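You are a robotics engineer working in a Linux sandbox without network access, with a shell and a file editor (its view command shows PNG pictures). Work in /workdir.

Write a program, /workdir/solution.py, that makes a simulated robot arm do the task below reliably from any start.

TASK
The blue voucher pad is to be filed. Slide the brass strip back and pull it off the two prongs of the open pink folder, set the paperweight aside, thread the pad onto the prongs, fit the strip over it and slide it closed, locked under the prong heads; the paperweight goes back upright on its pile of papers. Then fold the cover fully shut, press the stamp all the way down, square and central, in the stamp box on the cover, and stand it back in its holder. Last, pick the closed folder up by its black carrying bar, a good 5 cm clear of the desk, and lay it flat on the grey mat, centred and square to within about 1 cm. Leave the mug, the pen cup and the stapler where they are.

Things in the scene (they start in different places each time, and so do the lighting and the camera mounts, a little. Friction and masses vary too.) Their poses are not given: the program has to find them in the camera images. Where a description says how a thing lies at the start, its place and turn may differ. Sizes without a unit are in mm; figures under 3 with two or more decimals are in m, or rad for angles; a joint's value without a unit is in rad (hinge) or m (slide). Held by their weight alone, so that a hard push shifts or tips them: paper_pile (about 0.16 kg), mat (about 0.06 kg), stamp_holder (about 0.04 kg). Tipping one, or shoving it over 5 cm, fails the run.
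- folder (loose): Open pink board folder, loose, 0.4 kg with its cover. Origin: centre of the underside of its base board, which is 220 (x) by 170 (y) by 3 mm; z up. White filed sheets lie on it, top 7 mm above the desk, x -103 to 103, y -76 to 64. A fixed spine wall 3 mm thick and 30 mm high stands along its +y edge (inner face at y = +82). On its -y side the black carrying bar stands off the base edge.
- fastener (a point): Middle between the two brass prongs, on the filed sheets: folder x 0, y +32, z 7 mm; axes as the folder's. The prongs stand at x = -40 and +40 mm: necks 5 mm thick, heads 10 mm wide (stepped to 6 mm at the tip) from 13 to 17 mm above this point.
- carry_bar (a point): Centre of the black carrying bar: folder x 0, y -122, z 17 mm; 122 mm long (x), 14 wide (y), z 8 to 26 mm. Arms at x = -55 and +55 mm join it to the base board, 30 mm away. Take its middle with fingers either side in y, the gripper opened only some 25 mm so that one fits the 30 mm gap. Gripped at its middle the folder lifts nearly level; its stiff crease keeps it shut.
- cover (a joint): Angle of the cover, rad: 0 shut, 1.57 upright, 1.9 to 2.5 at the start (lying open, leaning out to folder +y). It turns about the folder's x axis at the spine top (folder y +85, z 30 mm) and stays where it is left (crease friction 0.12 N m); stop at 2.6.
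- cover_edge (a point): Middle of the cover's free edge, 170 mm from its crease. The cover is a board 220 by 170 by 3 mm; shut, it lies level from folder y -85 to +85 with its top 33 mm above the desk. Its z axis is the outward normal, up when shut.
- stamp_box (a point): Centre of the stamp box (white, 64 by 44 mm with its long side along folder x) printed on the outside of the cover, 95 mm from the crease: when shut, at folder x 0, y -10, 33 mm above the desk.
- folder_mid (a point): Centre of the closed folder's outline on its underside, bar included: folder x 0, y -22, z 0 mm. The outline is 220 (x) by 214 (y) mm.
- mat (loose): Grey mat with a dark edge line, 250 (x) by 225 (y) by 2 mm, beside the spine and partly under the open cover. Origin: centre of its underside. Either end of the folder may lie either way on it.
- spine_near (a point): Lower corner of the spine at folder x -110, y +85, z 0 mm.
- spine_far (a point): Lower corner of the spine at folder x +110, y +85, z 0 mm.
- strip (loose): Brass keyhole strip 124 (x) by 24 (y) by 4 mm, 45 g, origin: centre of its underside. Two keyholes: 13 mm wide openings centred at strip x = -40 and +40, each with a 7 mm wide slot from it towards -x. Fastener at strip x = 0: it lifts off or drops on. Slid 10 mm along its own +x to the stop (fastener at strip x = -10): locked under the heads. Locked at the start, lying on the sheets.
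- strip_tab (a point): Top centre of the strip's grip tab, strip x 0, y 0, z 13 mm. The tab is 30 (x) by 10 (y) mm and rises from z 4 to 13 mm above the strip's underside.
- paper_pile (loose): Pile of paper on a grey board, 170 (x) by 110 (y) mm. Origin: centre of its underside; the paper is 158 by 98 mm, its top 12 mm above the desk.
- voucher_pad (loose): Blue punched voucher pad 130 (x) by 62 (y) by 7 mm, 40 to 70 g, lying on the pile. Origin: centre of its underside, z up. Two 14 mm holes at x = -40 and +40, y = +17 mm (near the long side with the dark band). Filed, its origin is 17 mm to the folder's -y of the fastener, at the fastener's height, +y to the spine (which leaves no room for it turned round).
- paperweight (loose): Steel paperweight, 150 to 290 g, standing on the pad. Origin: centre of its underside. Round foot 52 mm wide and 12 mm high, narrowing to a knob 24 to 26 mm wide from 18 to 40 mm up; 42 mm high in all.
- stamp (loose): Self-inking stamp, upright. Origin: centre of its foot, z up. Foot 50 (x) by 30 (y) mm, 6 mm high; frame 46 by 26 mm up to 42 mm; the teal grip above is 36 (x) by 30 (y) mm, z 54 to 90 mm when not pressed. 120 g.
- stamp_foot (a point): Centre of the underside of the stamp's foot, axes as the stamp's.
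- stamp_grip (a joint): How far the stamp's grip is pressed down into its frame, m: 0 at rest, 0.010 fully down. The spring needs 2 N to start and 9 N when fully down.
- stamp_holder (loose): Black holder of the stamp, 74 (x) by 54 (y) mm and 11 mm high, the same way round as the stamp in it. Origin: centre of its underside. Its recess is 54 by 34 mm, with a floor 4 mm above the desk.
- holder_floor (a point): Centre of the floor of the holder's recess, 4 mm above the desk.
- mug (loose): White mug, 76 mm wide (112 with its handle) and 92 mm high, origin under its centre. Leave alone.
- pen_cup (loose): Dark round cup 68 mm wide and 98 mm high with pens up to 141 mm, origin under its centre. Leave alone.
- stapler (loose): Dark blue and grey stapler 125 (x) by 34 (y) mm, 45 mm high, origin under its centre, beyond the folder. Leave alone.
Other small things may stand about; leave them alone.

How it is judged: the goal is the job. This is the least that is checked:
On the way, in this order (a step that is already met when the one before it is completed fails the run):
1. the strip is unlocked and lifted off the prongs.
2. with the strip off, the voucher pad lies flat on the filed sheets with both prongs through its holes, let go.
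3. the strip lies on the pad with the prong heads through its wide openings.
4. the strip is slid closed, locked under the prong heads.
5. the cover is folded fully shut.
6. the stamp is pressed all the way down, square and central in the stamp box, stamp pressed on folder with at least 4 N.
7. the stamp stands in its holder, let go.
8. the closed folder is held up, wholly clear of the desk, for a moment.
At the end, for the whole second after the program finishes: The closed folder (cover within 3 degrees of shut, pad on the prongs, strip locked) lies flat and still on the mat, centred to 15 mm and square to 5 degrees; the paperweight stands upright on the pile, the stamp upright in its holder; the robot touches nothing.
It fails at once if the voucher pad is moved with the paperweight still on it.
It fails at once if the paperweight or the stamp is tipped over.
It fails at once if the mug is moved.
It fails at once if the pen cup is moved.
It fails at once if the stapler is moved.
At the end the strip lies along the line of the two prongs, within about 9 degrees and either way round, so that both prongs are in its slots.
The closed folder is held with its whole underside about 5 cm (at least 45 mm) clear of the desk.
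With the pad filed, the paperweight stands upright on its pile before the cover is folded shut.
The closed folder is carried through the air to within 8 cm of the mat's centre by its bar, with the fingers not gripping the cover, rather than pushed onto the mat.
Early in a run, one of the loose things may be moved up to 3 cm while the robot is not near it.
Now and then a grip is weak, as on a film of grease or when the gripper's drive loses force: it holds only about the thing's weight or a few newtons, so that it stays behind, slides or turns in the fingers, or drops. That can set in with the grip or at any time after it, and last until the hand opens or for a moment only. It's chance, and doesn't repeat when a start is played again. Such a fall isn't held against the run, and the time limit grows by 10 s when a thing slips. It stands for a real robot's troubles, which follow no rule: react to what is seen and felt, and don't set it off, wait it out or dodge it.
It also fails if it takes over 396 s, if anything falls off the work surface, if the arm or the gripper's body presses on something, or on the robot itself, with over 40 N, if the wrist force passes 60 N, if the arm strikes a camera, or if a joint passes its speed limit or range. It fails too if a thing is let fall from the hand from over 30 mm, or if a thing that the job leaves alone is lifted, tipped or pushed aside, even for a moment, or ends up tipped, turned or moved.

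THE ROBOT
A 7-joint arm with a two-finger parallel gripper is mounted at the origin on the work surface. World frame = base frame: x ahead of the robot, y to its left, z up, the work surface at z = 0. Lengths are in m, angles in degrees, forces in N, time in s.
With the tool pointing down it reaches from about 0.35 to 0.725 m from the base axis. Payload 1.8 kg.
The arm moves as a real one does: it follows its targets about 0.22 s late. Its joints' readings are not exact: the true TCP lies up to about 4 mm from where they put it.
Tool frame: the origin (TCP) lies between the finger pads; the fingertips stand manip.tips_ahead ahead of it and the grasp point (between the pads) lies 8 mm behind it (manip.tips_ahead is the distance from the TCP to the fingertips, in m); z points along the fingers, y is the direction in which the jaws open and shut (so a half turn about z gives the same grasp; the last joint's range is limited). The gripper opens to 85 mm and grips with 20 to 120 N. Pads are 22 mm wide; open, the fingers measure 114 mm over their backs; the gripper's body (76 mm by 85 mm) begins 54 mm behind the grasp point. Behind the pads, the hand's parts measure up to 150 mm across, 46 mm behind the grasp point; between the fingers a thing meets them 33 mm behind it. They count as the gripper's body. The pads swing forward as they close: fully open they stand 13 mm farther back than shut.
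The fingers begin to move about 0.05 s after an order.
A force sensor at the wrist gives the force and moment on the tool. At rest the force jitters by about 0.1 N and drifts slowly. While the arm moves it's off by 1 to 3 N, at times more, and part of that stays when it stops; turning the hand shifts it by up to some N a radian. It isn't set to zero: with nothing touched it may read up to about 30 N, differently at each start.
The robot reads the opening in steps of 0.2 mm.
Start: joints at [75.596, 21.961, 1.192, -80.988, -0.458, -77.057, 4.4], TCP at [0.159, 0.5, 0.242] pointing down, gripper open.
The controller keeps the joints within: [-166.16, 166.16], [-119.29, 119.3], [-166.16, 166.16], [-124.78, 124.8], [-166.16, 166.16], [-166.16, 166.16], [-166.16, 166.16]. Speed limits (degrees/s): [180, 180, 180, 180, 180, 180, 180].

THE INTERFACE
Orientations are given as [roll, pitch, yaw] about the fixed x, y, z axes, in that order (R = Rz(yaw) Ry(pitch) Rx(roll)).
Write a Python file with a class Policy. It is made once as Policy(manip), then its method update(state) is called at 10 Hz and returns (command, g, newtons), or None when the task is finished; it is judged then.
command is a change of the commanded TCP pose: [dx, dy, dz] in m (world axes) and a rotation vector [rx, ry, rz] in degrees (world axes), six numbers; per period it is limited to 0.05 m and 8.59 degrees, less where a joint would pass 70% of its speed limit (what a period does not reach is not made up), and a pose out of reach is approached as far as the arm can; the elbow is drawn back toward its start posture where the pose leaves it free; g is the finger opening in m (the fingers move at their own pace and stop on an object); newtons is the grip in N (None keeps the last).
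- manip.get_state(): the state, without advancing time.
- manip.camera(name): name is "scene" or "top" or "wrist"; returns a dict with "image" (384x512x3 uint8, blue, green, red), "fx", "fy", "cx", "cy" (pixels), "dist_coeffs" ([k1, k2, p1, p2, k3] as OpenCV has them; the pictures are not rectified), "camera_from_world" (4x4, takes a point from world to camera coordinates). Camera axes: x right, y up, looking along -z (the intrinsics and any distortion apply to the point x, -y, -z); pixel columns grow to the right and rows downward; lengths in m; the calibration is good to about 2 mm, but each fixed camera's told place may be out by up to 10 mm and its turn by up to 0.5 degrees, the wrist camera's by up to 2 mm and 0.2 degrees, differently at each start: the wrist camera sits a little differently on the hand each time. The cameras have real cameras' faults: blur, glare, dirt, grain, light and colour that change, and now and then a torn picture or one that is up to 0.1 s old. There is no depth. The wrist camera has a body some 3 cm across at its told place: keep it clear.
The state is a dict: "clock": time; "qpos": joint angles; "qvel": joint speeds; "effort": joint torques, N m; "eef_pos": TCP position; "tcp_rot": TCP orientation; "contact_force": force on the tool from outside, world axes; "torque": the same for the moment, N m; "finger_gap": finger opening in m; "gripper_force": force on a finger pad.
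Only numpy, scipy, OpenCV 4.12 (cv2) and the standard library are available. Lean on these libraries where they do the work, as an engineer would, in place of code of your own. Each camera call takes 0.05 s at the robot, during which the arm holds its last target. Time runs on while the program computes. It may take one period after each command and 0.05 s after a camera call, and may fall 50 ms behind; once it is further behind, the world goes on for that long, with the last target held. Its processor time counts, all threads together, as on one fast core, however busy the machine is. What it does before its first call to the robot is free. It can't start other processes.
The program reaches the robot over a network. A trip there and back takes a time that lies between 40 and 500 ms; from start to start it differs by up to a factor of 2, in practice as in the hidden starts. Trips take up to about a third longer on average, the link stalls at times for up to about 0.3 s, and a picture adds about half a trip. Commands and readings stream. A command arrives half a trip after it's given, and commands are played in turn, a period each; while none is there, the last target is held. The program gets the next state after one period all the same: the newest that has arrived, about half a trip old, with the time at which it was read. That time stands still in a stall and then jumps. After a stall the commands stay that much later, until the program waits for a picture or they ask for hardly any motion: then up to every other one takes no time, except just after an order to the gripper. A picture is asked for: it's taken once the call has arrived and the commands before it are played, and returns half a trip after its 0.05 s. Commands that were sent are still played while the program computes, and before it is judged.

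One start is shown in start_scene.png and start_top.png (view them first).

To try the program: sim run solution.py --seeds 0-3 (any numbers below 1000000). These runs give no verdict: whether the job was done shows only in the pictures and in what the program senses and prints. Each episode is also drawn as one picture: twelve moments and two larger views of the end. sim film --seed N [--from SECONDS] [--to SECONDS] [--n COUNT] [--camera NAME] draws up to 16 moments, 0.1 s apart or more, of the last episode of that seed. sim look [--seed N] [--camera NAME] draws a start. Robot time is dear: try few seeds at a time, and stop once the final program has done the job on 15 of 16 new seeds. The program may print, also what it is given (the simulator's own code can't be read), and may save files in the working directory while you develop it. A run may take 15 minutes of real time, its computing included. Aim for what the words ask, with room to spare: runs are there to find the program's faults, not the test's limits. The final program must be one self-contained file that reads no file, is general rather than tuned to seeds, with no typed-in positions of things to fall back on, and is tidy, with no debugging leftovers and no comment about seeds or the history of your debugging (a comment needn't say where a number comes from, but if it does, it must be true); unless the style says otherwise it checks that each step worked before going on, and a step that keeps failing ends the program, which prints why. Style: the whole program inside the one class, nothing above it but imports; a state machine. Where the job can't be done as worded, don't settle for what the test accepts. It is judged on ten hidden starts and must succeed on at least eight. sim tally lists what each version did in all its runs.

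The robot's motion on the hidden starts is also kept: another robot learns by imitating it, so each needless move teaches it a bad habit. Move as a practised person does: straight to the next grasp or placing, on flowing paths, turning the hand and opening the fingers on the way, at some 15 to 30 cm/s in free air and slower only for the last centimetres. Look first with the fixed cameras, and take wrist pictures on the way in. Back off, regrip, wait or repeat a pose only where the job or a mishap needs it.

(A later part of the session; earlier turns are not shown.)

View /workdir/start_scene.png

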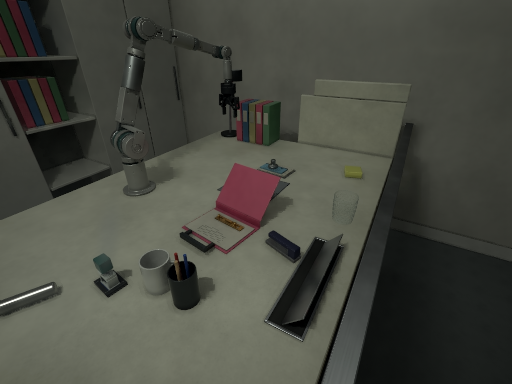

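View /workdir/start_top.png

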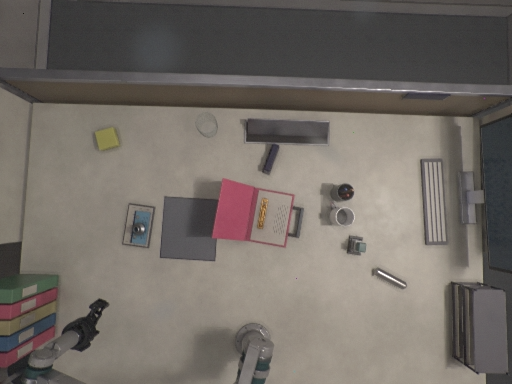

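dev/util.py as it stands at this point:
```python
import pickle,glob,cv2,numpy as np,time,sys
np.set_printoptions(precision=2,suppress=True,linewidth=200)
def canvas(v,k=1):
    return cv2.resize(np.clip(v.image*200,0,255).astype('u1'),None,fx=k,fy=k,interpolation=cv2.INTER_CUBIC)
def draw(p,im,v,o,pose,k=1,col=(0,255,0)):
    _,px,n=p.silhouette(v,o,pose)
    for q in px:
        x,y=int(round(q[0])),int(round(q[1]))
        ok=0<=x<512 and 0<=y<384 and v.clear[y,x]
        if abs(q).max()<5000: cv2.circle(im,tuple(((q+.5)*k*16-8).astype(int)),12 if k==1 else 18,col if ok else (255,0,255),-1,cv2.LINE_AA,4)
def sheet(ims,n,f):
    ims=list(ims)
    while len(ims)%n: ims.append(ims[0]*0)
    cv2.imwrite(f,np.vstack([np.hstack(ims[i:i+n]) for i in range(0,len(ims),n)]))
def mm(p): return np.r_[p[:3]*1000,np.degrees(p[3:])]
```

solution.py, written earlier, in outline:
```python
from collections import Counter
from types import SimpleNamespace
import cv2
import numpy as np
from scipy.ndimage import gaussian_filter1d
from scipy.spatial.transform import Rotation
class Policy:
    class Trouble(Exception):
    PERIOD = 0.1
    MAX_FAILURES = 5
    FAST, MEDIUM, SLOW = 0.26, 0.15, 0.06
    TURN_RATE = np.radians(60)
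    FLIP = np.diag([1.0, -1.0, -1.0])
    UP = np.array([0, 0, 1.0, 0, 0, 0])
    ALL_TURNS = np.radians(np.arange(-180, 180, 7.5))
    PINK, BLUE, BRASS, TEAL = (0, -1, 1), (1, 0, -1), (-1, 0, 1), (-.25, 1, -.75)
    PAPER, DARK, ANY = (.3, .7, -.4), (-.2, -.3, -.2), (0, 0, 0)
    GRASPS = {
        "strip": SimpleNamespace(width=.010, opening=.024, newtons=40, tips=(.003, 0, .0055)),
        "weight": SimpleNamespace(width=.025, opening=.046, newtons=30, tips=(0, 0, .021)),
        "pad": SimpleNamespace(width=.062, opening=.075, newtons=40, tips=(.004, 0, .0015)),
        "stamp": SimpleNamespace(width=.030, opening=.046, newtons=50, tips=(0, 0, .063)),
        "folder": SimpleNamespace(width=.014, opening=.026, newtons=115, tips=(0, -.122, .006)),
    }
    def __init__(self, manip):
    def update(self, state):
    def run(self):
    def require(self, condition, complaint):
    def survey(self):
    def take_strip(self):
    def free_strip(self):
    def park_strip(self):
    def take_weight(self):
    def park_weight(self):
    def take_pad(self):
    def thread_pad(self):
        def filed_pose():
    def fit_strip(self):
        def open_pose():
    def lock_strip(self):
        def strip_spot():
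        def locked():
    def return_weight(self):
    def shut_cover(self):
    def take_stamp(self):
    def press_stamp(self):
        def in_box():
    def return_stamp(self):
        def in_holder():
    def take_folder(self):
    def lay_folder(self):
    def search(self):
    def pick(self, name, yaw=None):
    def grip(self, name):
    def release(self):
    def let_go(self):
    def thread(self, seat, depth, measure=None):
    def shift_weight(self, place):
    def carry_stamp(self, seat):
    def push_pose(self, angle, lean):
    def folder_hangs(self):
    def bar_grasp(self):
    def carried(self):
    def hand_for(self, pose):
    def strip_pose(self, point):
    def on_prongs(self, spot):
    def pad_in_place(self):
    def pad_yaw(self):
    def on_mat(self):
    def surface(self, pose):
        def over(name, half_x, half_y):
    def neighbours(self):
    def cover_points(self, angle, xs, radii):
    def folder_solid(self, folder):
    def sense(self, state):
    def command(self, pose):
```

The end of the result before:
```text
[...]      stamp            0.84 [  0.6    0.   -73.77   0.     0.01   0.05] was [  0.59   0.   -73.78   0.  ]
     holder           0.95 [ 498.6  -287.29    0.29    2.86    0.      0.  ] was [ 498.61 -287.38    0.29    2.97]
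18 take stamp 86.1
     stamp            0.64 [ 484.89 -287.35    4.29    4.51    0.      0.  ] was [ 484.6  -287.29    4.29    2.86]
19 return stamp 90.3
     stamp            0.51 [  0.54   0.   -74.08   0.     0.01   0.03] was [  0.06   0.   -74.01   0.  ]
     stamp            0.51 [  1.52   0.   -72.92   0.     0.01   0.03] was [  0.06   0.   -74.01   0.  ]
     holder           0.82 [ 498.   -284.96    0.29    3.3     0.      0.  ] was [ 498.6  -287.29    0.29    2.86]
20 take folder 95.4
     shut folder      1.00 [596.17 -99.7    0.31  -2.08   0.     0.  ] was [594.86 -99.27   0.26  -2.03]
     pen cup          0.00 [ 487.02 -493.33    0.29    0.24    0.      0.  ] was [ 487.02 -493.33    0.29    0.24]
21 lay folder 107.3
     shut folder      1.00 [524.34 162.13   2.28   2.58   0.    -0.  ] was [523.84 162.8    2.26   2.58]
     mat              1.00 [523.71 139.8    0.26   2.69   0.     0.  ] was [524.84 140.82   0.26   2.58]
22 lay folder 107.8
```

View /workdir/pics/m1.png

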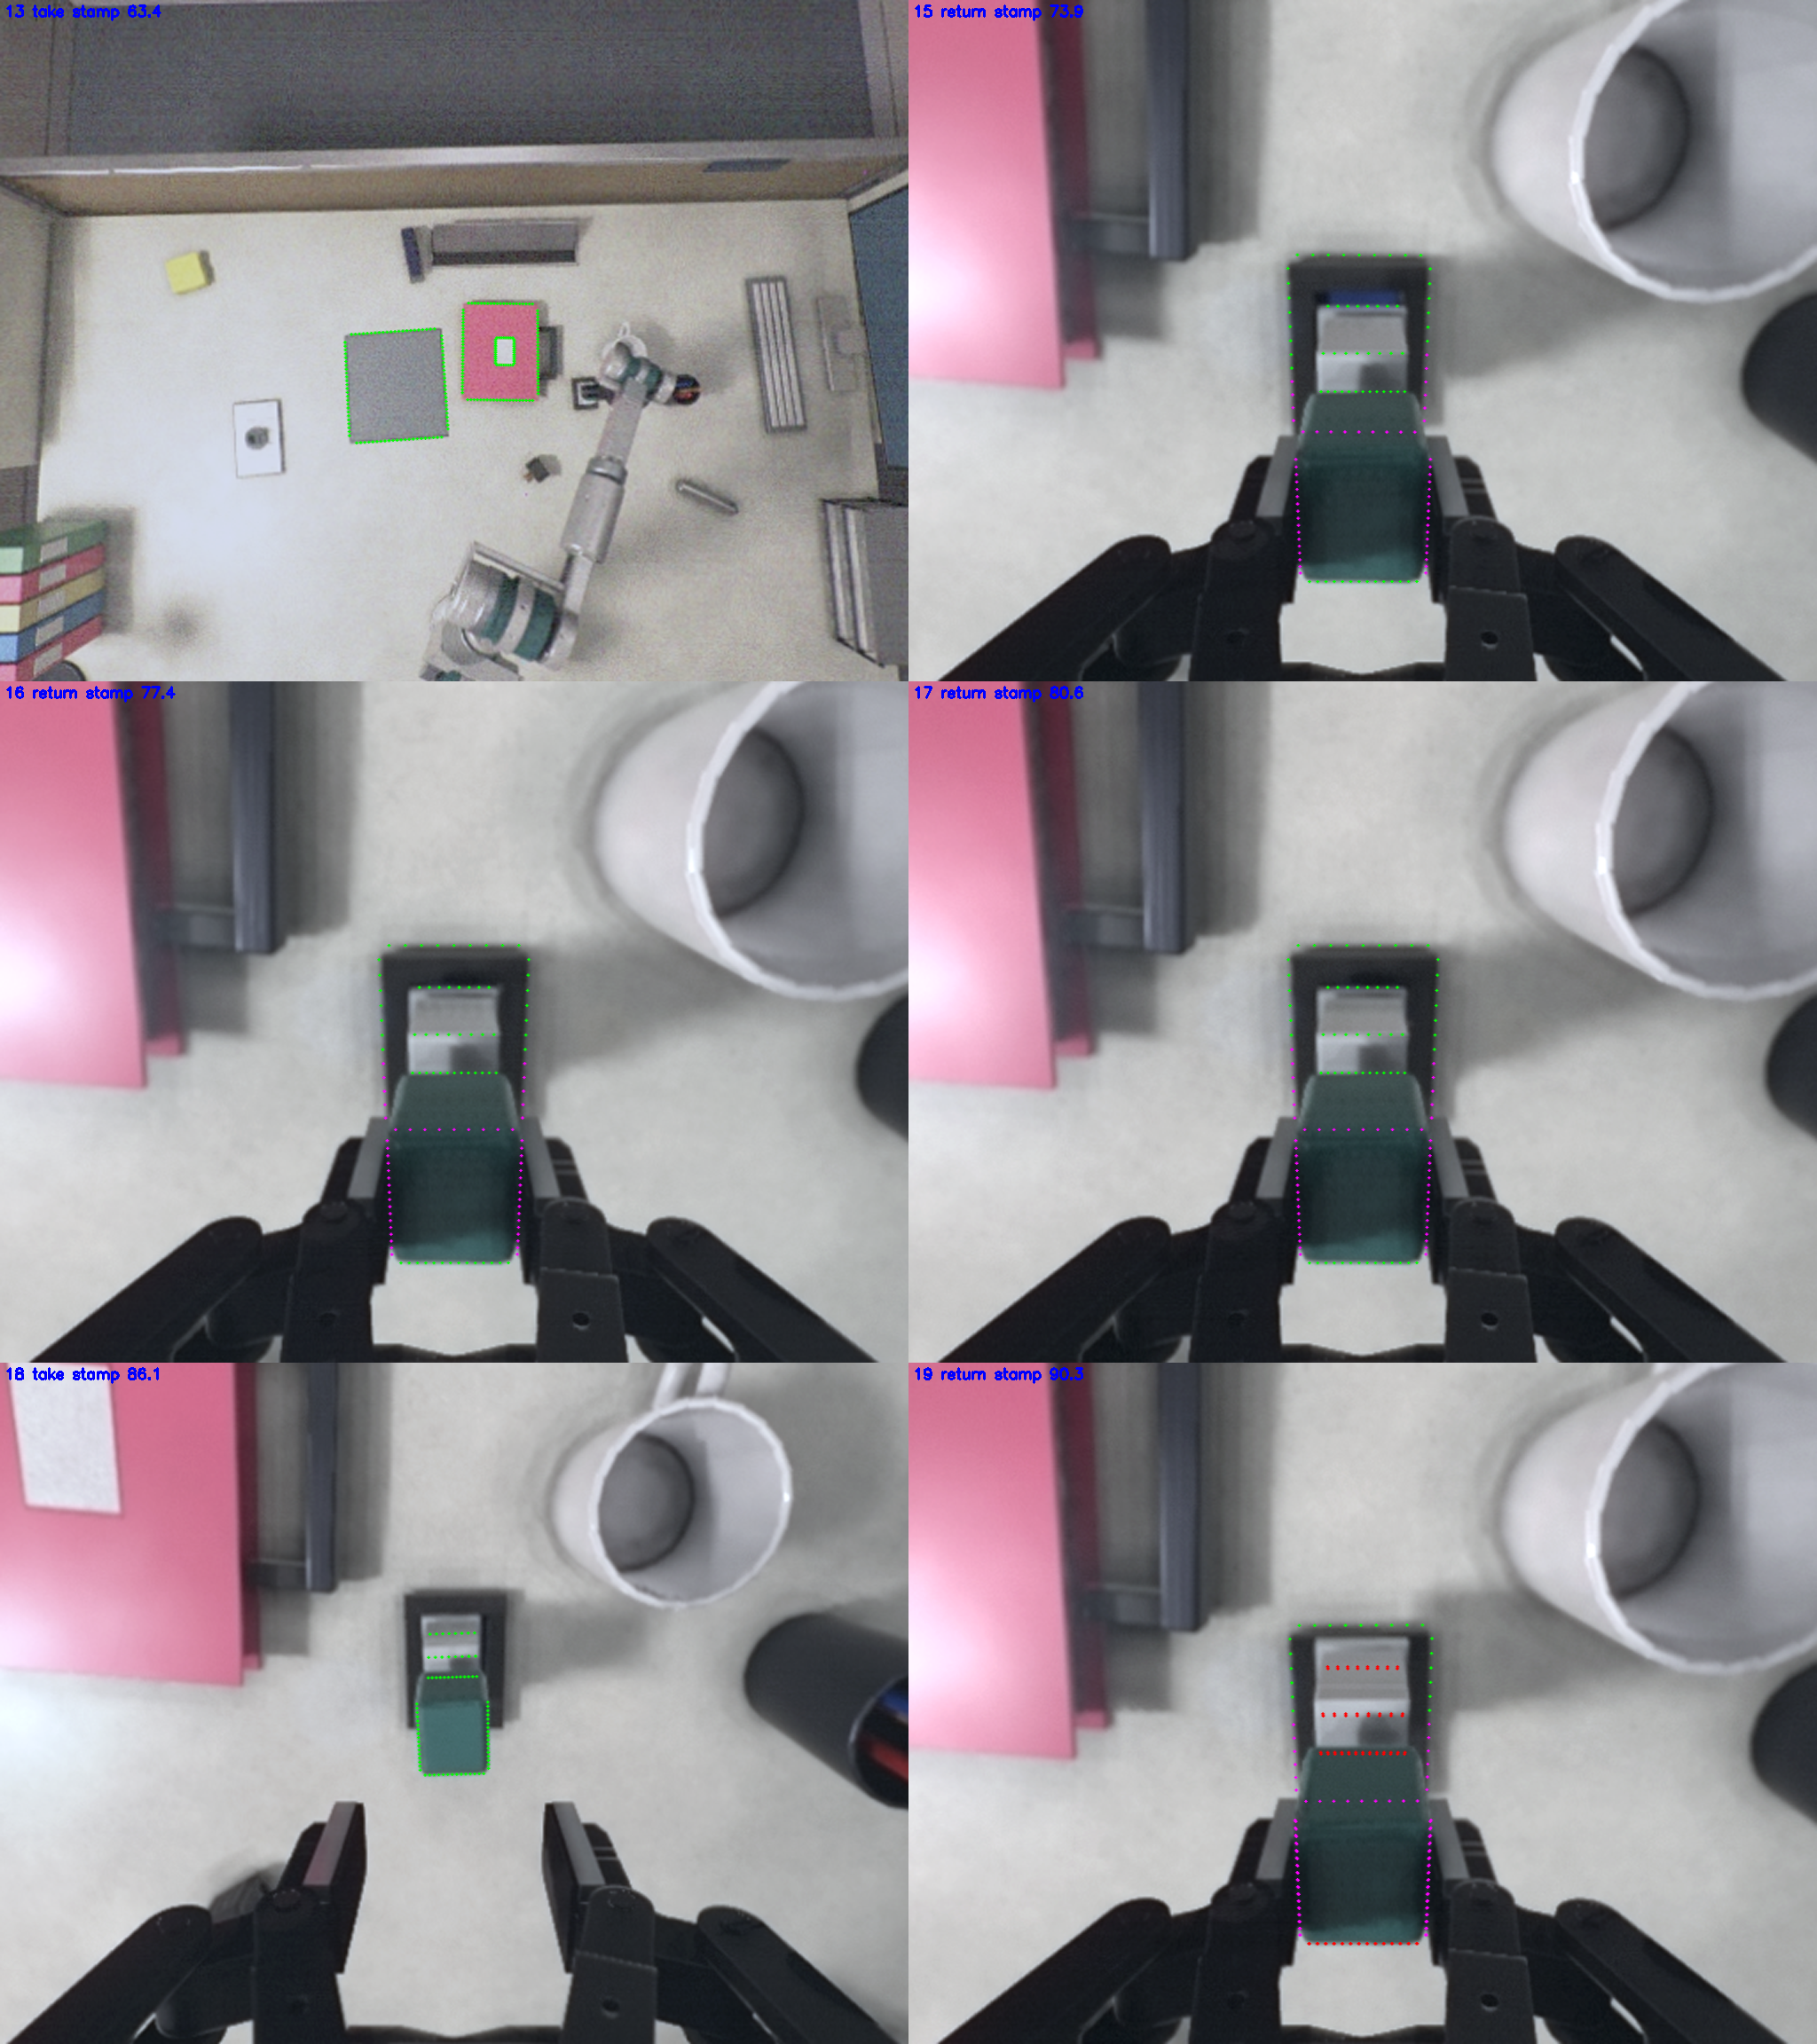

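```bash
cd /workdir && cat > dev/t11.py <<'E'
from util import *
sys.path.insert(0,'.')
from solution import Policy
from types import SimpleNamespace as NS
p=Policy(NS(tips_ahead=.011))
ims=[]
for f in sorted(glob.glob('data/run_*')):
    L,V=pickle.load(open(f,'rb'))
    q=[round(x[3],2) for r in V for x in r['fits'] if x[0]=='stamp' and r['held'] is not None]
    s=[x for r in V for x in r['fits'] if x[0]=='stamp in holder']
    for r in V:
        h=[x for x in r['fits'] if x[0]=='holder']
        if h and s:
            n,g,pose,ql,fr,cl=h[0];v=p.develop(r['shot']);p.place_camera(v,fr);v.clear=np.unpackbits(cl).reshape(384,512)
            o=p.box((-.037,.037),(-.027,.027),.011,p.DARK,.011)
            a=p.fit(v,o,g,[.002,.002,0,.02,0,0],(5,3,3))
            print(f[9:18],q,'wall0',mm(p.relative(g,pose))[:4],round(ql,2),'wall',mm(p.relative(g,a[0]))[:4],round(a[1],2))
            im=canvas(v,4);draw(p,im,v,o,a[0],4);ims.append(im[480:1040,800:1250]);break
sheet(ims,5,'pics/m1.png')
E
python3 dev/t11.py
```

View /workdir/pics/m1.png

```text
218301752 [0.05, 0.05, 0.05, 0.0, 0.05, 0.3, 0.3, 0.43, 0.0, 0.45, 0.4, 0.4, 0.5, 0.48] wall0 [ 0.62 -0.7   0.   -0.27] 1.0 wall [ 0.62 -0.68  0.   -0.21] 1.0
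219306547 [0.85, 0.7, 0.97] wall0 [0.81 1.41 0.   0.09] 1.0 wall [-1.41  1.45  0.    0.09] 1.0
219306773 [0.61, 0.41, 0.55, 0.43] wall0 [-0.37  0.14  0.   -0.49] 1.0 wall [-2.63  0.16  0.   -0.52] 1.0
219306938 [0.58, 0.77, 0.71] wall0 [ 1.06  1.06  0.   -0.2 ] 1.0 wall [ 0.    1.12  0.   -0.3 ] 0.7
219307144 [0.88, 0.64, 0.88] wall0 [-2.61  1.76  0.    0.09] 0.95 wall [1.62 1.72 0.   0.23] 0.91
219920428 [0.95, 0.7] wall0 [-2.09  1.84  0.   -0.04] 0.95 wall [0.92 1.76 0.   0.27] 1.0
219920455 [0.88, 0.81] wall0 [1.03 1.17 0.   0.34] 1.0 wall [-1.02  1.18  0.    0.38] 1.0
219920588 [0.74, 0.81] wall0 [-0.36  2.07  0.    0.13] 1.0 wall [-2.49  2.06  0.    0.18] 1.0
220887943 [0.88, 0.81] wall0 [-2.48  2.09  0.    0.25] 0.95 wall [2.15 2.1  0.   0.2 ] 0.91
220888252 [0.95, 0.79] wall0 [ 0.6   0.74  0.   -0.01] 1.0 wall [-1.54  0.75  0.   -0.  ] 1.0
220888804 [0.84, 0.79] wall0 [-1.18  2.35  0.   -0.04] 0.95 wall [ 1.56  2.45  0.   -0.04] 1.0
220888844 [0.95, 0.86, 0.84, 0.84, 0.51, 0.51] wall0 [ 2.09  2.45  0.   -0.1 ] 0.96 wall [ 0.02  2.47  0.   -0.07] 0.95
```

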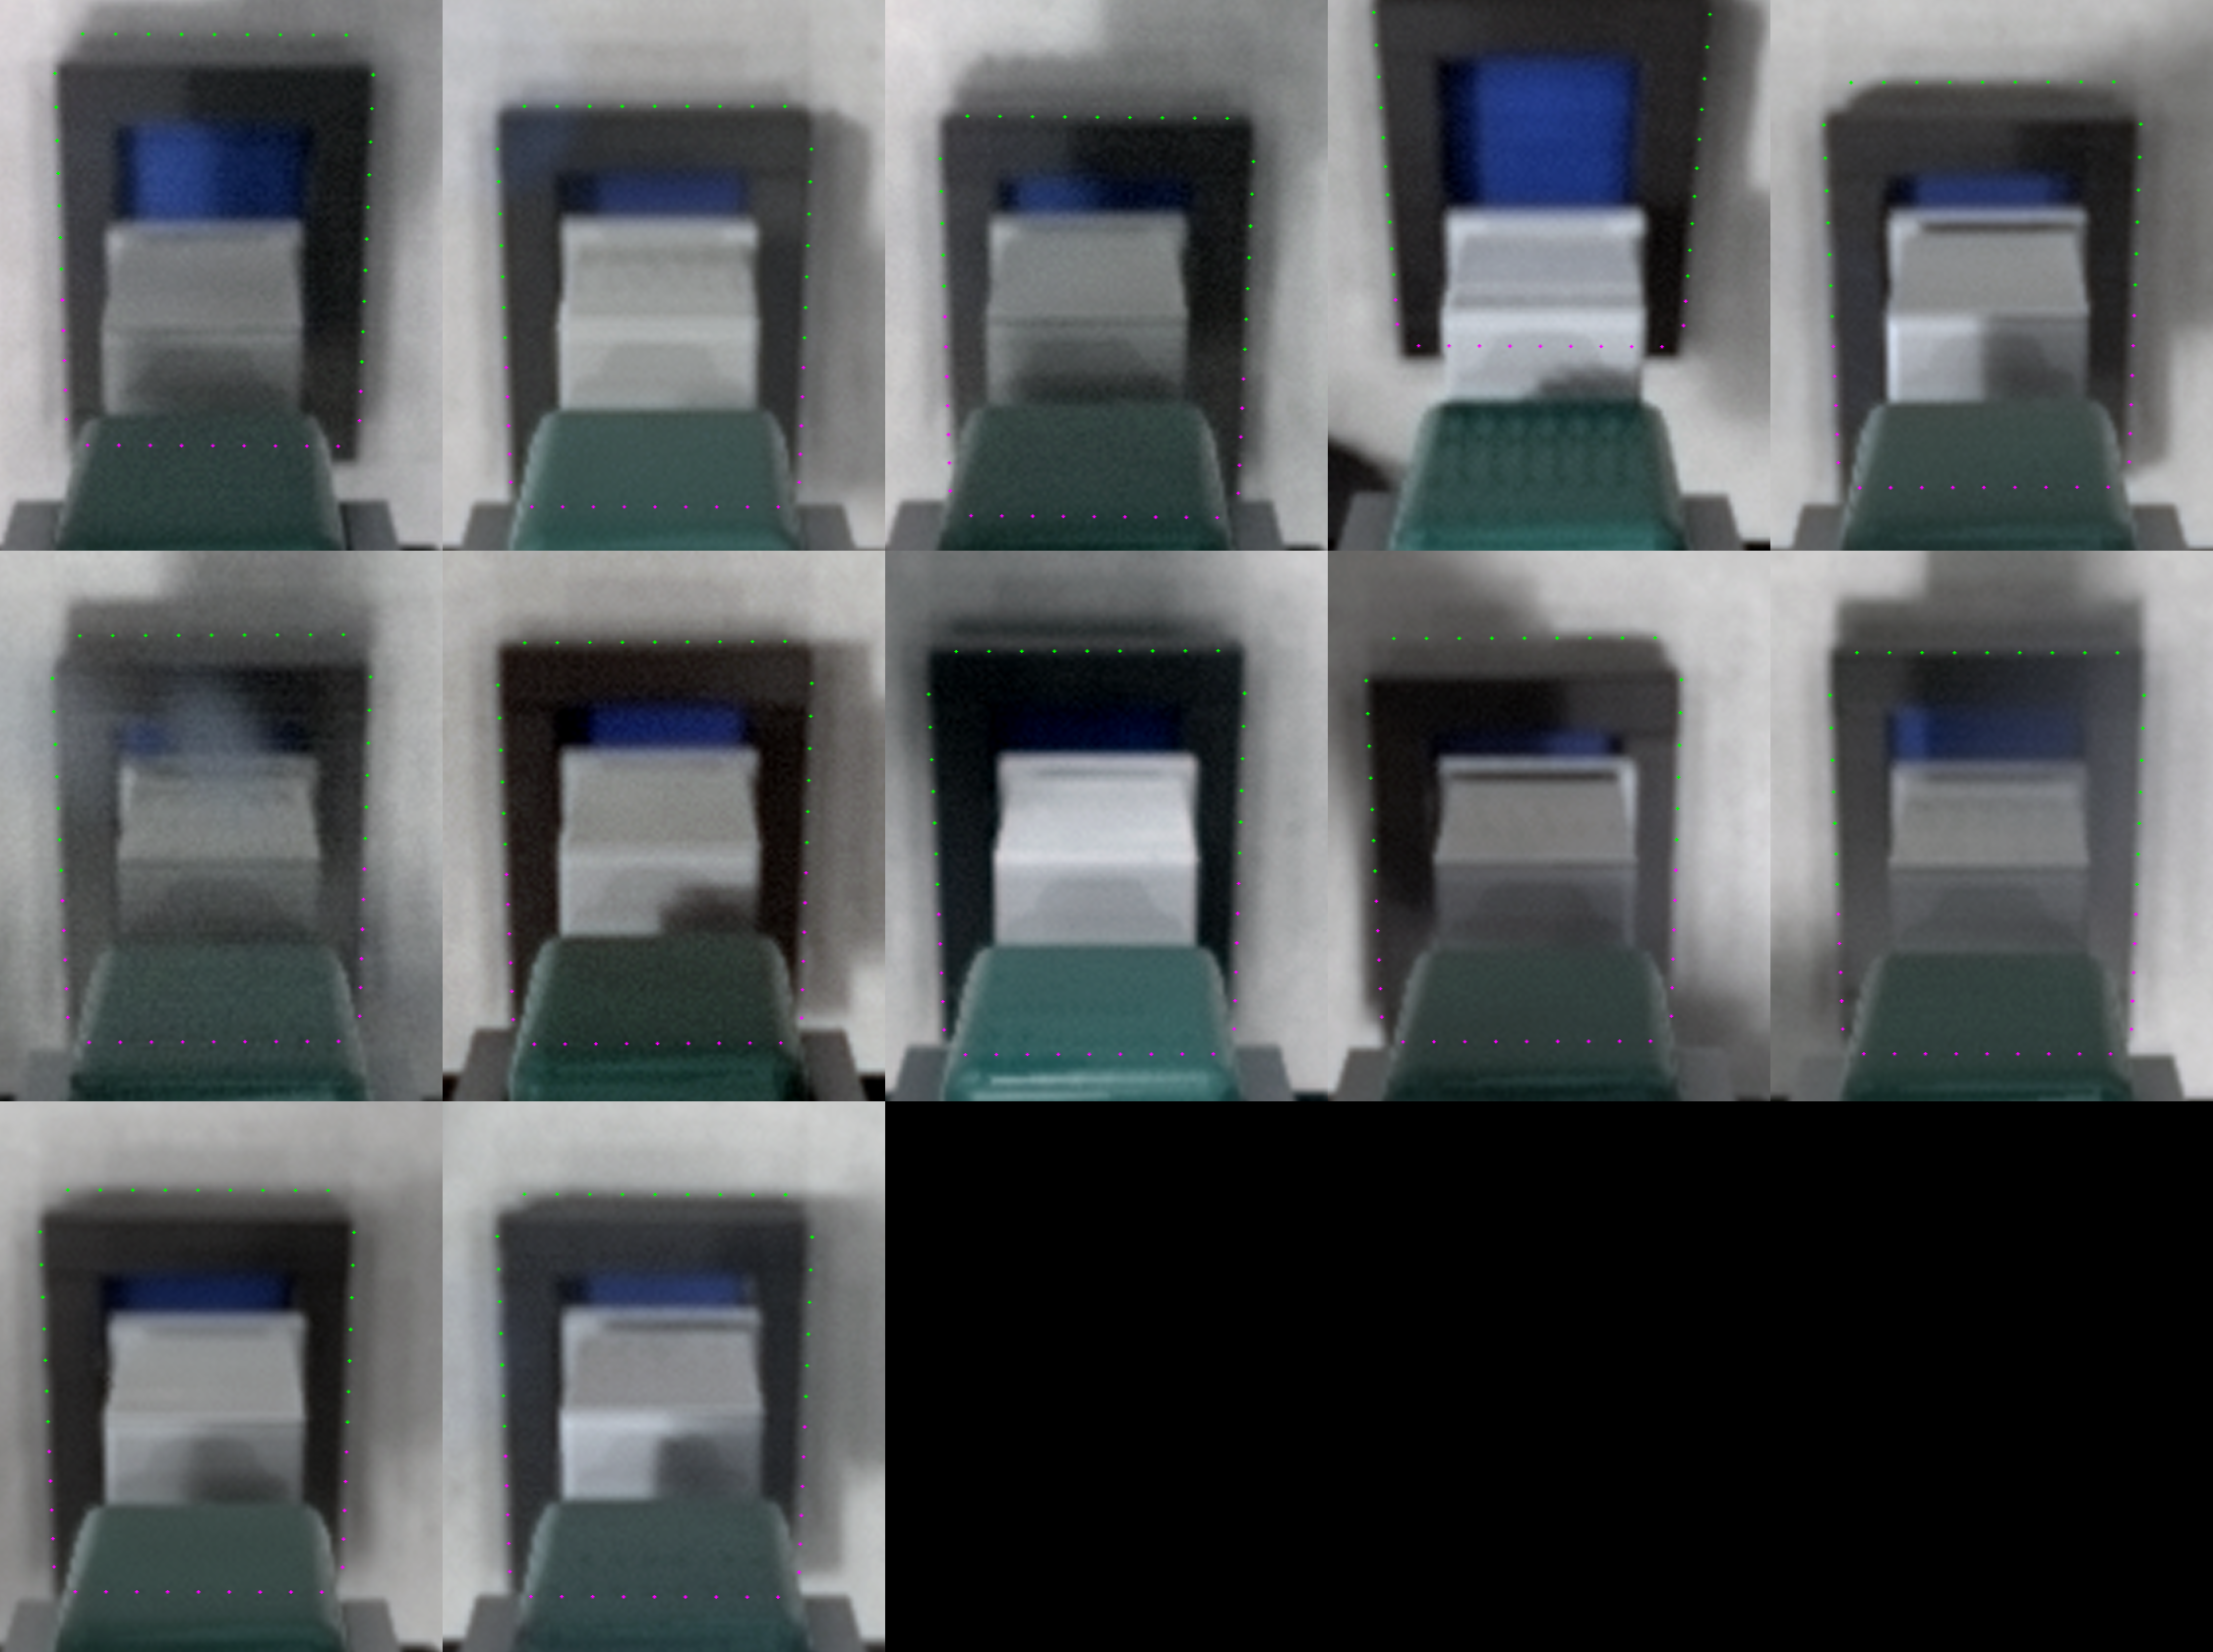

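```bash
cd /workdir && cat > dev/t11.py <<'E'
from util import *
sys.path.insert(0,'.')
from solution import Policy
from types import SimpleNamespace as NS
p=Policy(NS(tips_ahead=.011))
ims=[]
for f in sorted(glob.glob('data/run_*')):
    L,V=pickle.load(open(f,'rb'))
    s=[x for r in V for x in r['fits'] if x[0]=='stamp in holder']
    for r in V:
        h=[x for x in r['fits'] if x[0]=='holder']
        if h and s:
            n,g,pose,ql,fr,cl=h[0];v=p.develop(r['shot']);p.place_camera(v,fr);v.clear=np.unpackbits(cl).reshape(384,512)
            st=[x for x in r['fits'] if x[0]=='stamp'][-1][2]
            hand=fr@np.linalg.inv(r['mount']);hand=p.pose_of(hand[:3,3],hand[:3,:3])
            o=np.vstack([p.box((-.037,.037),(-.027,.027),.011,p.DARK,0,'NS'),p.line((.027,-.014,.011),(.027,.014,.011),(1,0,0),np.multiply(2,p.BLUE))])
            a=p.fit(v,o,g,[.002,.002,0,.02,0,0],(5,3,3))
            print(f[9:18],'wall0',mm(p.relative(g,pose))[:4],round(ql,2),'blue',mm(p.relative(g,a[0]))[:4],round(a[1],2),'held',mm(st)[:3], 'dir',mm(p.relative(g,r['poses']['folder']))[:2].round())
            im=canvas(v,4);draw(p,im,v,o,a[0],4);draw(p,im,v,p.box((-.037,.037),(-.027,.027),.011,p.DARK,0,'E'),a[0],4,(0,0,255));draw(p,im,v,p.box((-.037,.037),(-.027,.027),.0,p.DARK,0,'E'),a[0],4,(0,255,255));ims.append(im[480:900,800:1250]);break
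sheet(ims,4,'pics/m1.png')
E
python3 dev/t11.py
```

View /workdir/pics/m1.png

```text
218301752 wall0 [ 0.62 -0.7   0.   -0.27] 1.0 blue [-0.   -0.65  0.   -0.23] 1.0 held [  0.56   0.   -73.84] dir [  65. -215.]
219306547 wall0 [0.81 1.41 0.   0.09] 1.0 blue [-0.9   1.48  0.   -0.04] 1.0 held [  1.56  -0.   -76.83] dir [ 38. 270.]
219306773 wall0 [-0.37  0.14  0.   -0.49] 1.0 blue [-1.11  0.08  0.   -0.21] 1.0 held [ 14.57  -0.   -88.02] dir [-67. 222.]
219306938 wall0 [ 1.06  1.06  0.   -0.2 ] 1.0 blue [-3.13  1.1   0.   -0.33] 1.0 held [ 17.52  -0.   -76.37] dir [ 53. 265.]
219307144 wall0 [-2.61  1.76  0.    0.09] 0.95 blue [-2.53  1.67  0.    0.45] 1.0 held [  3.8   -0.   -73.84] dir [-152.  307.]
219920428 wall0 [-2.09  1.84  0.   -0.04] 0.95 blue [-1.81  1.77  0.    0.32] 0.78 held [  1.56   0.   -73.2 ] dir [  1. 243.]
219920455 wall0 [1.03 1.17 0.   0.34] 1.0 blue [-0.19  1.28  0.   -0.07] 1.0 held [  0.3    0.   -73.81] dir [ 61. 323.]
219920588 wall0 [-0.36  2.07  0.    0.13] 1.0 blue [0.87 2.05 0.   0.25] 0.91 held [  1.16   0.   -73.44] dir [129. 279.]
220887943 wall0 [-2.48  2.09  0.    0.25] 0.95 blue [-2.    2.17  0.    0.01] 0.95 held [  1.31   0.   -73.18] dir [-37. 398.]
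220888252 wall0 [ 0.6   0.74  0.   -0.01] 1.0 blue [0.71 0.72 0.   0.06] 1.0 held [  1.51   0.   -72.66] dir [  9. 249.]
220888804 wall0 [-1.18  2.35  0.   -0.04] 0.95 blue [-1.33  2.31  0.    0.12] 1.0 held [  0.37   0.   -73.76] dir [270. 240.]
220888844 wall0 [ 2.09  2.45  0.   -0.1 ] 0.96 blue [-2.    2.43  0.    0.12] 1.0 held [  0.54   0.   -73.84] dir [109. 186.]
```

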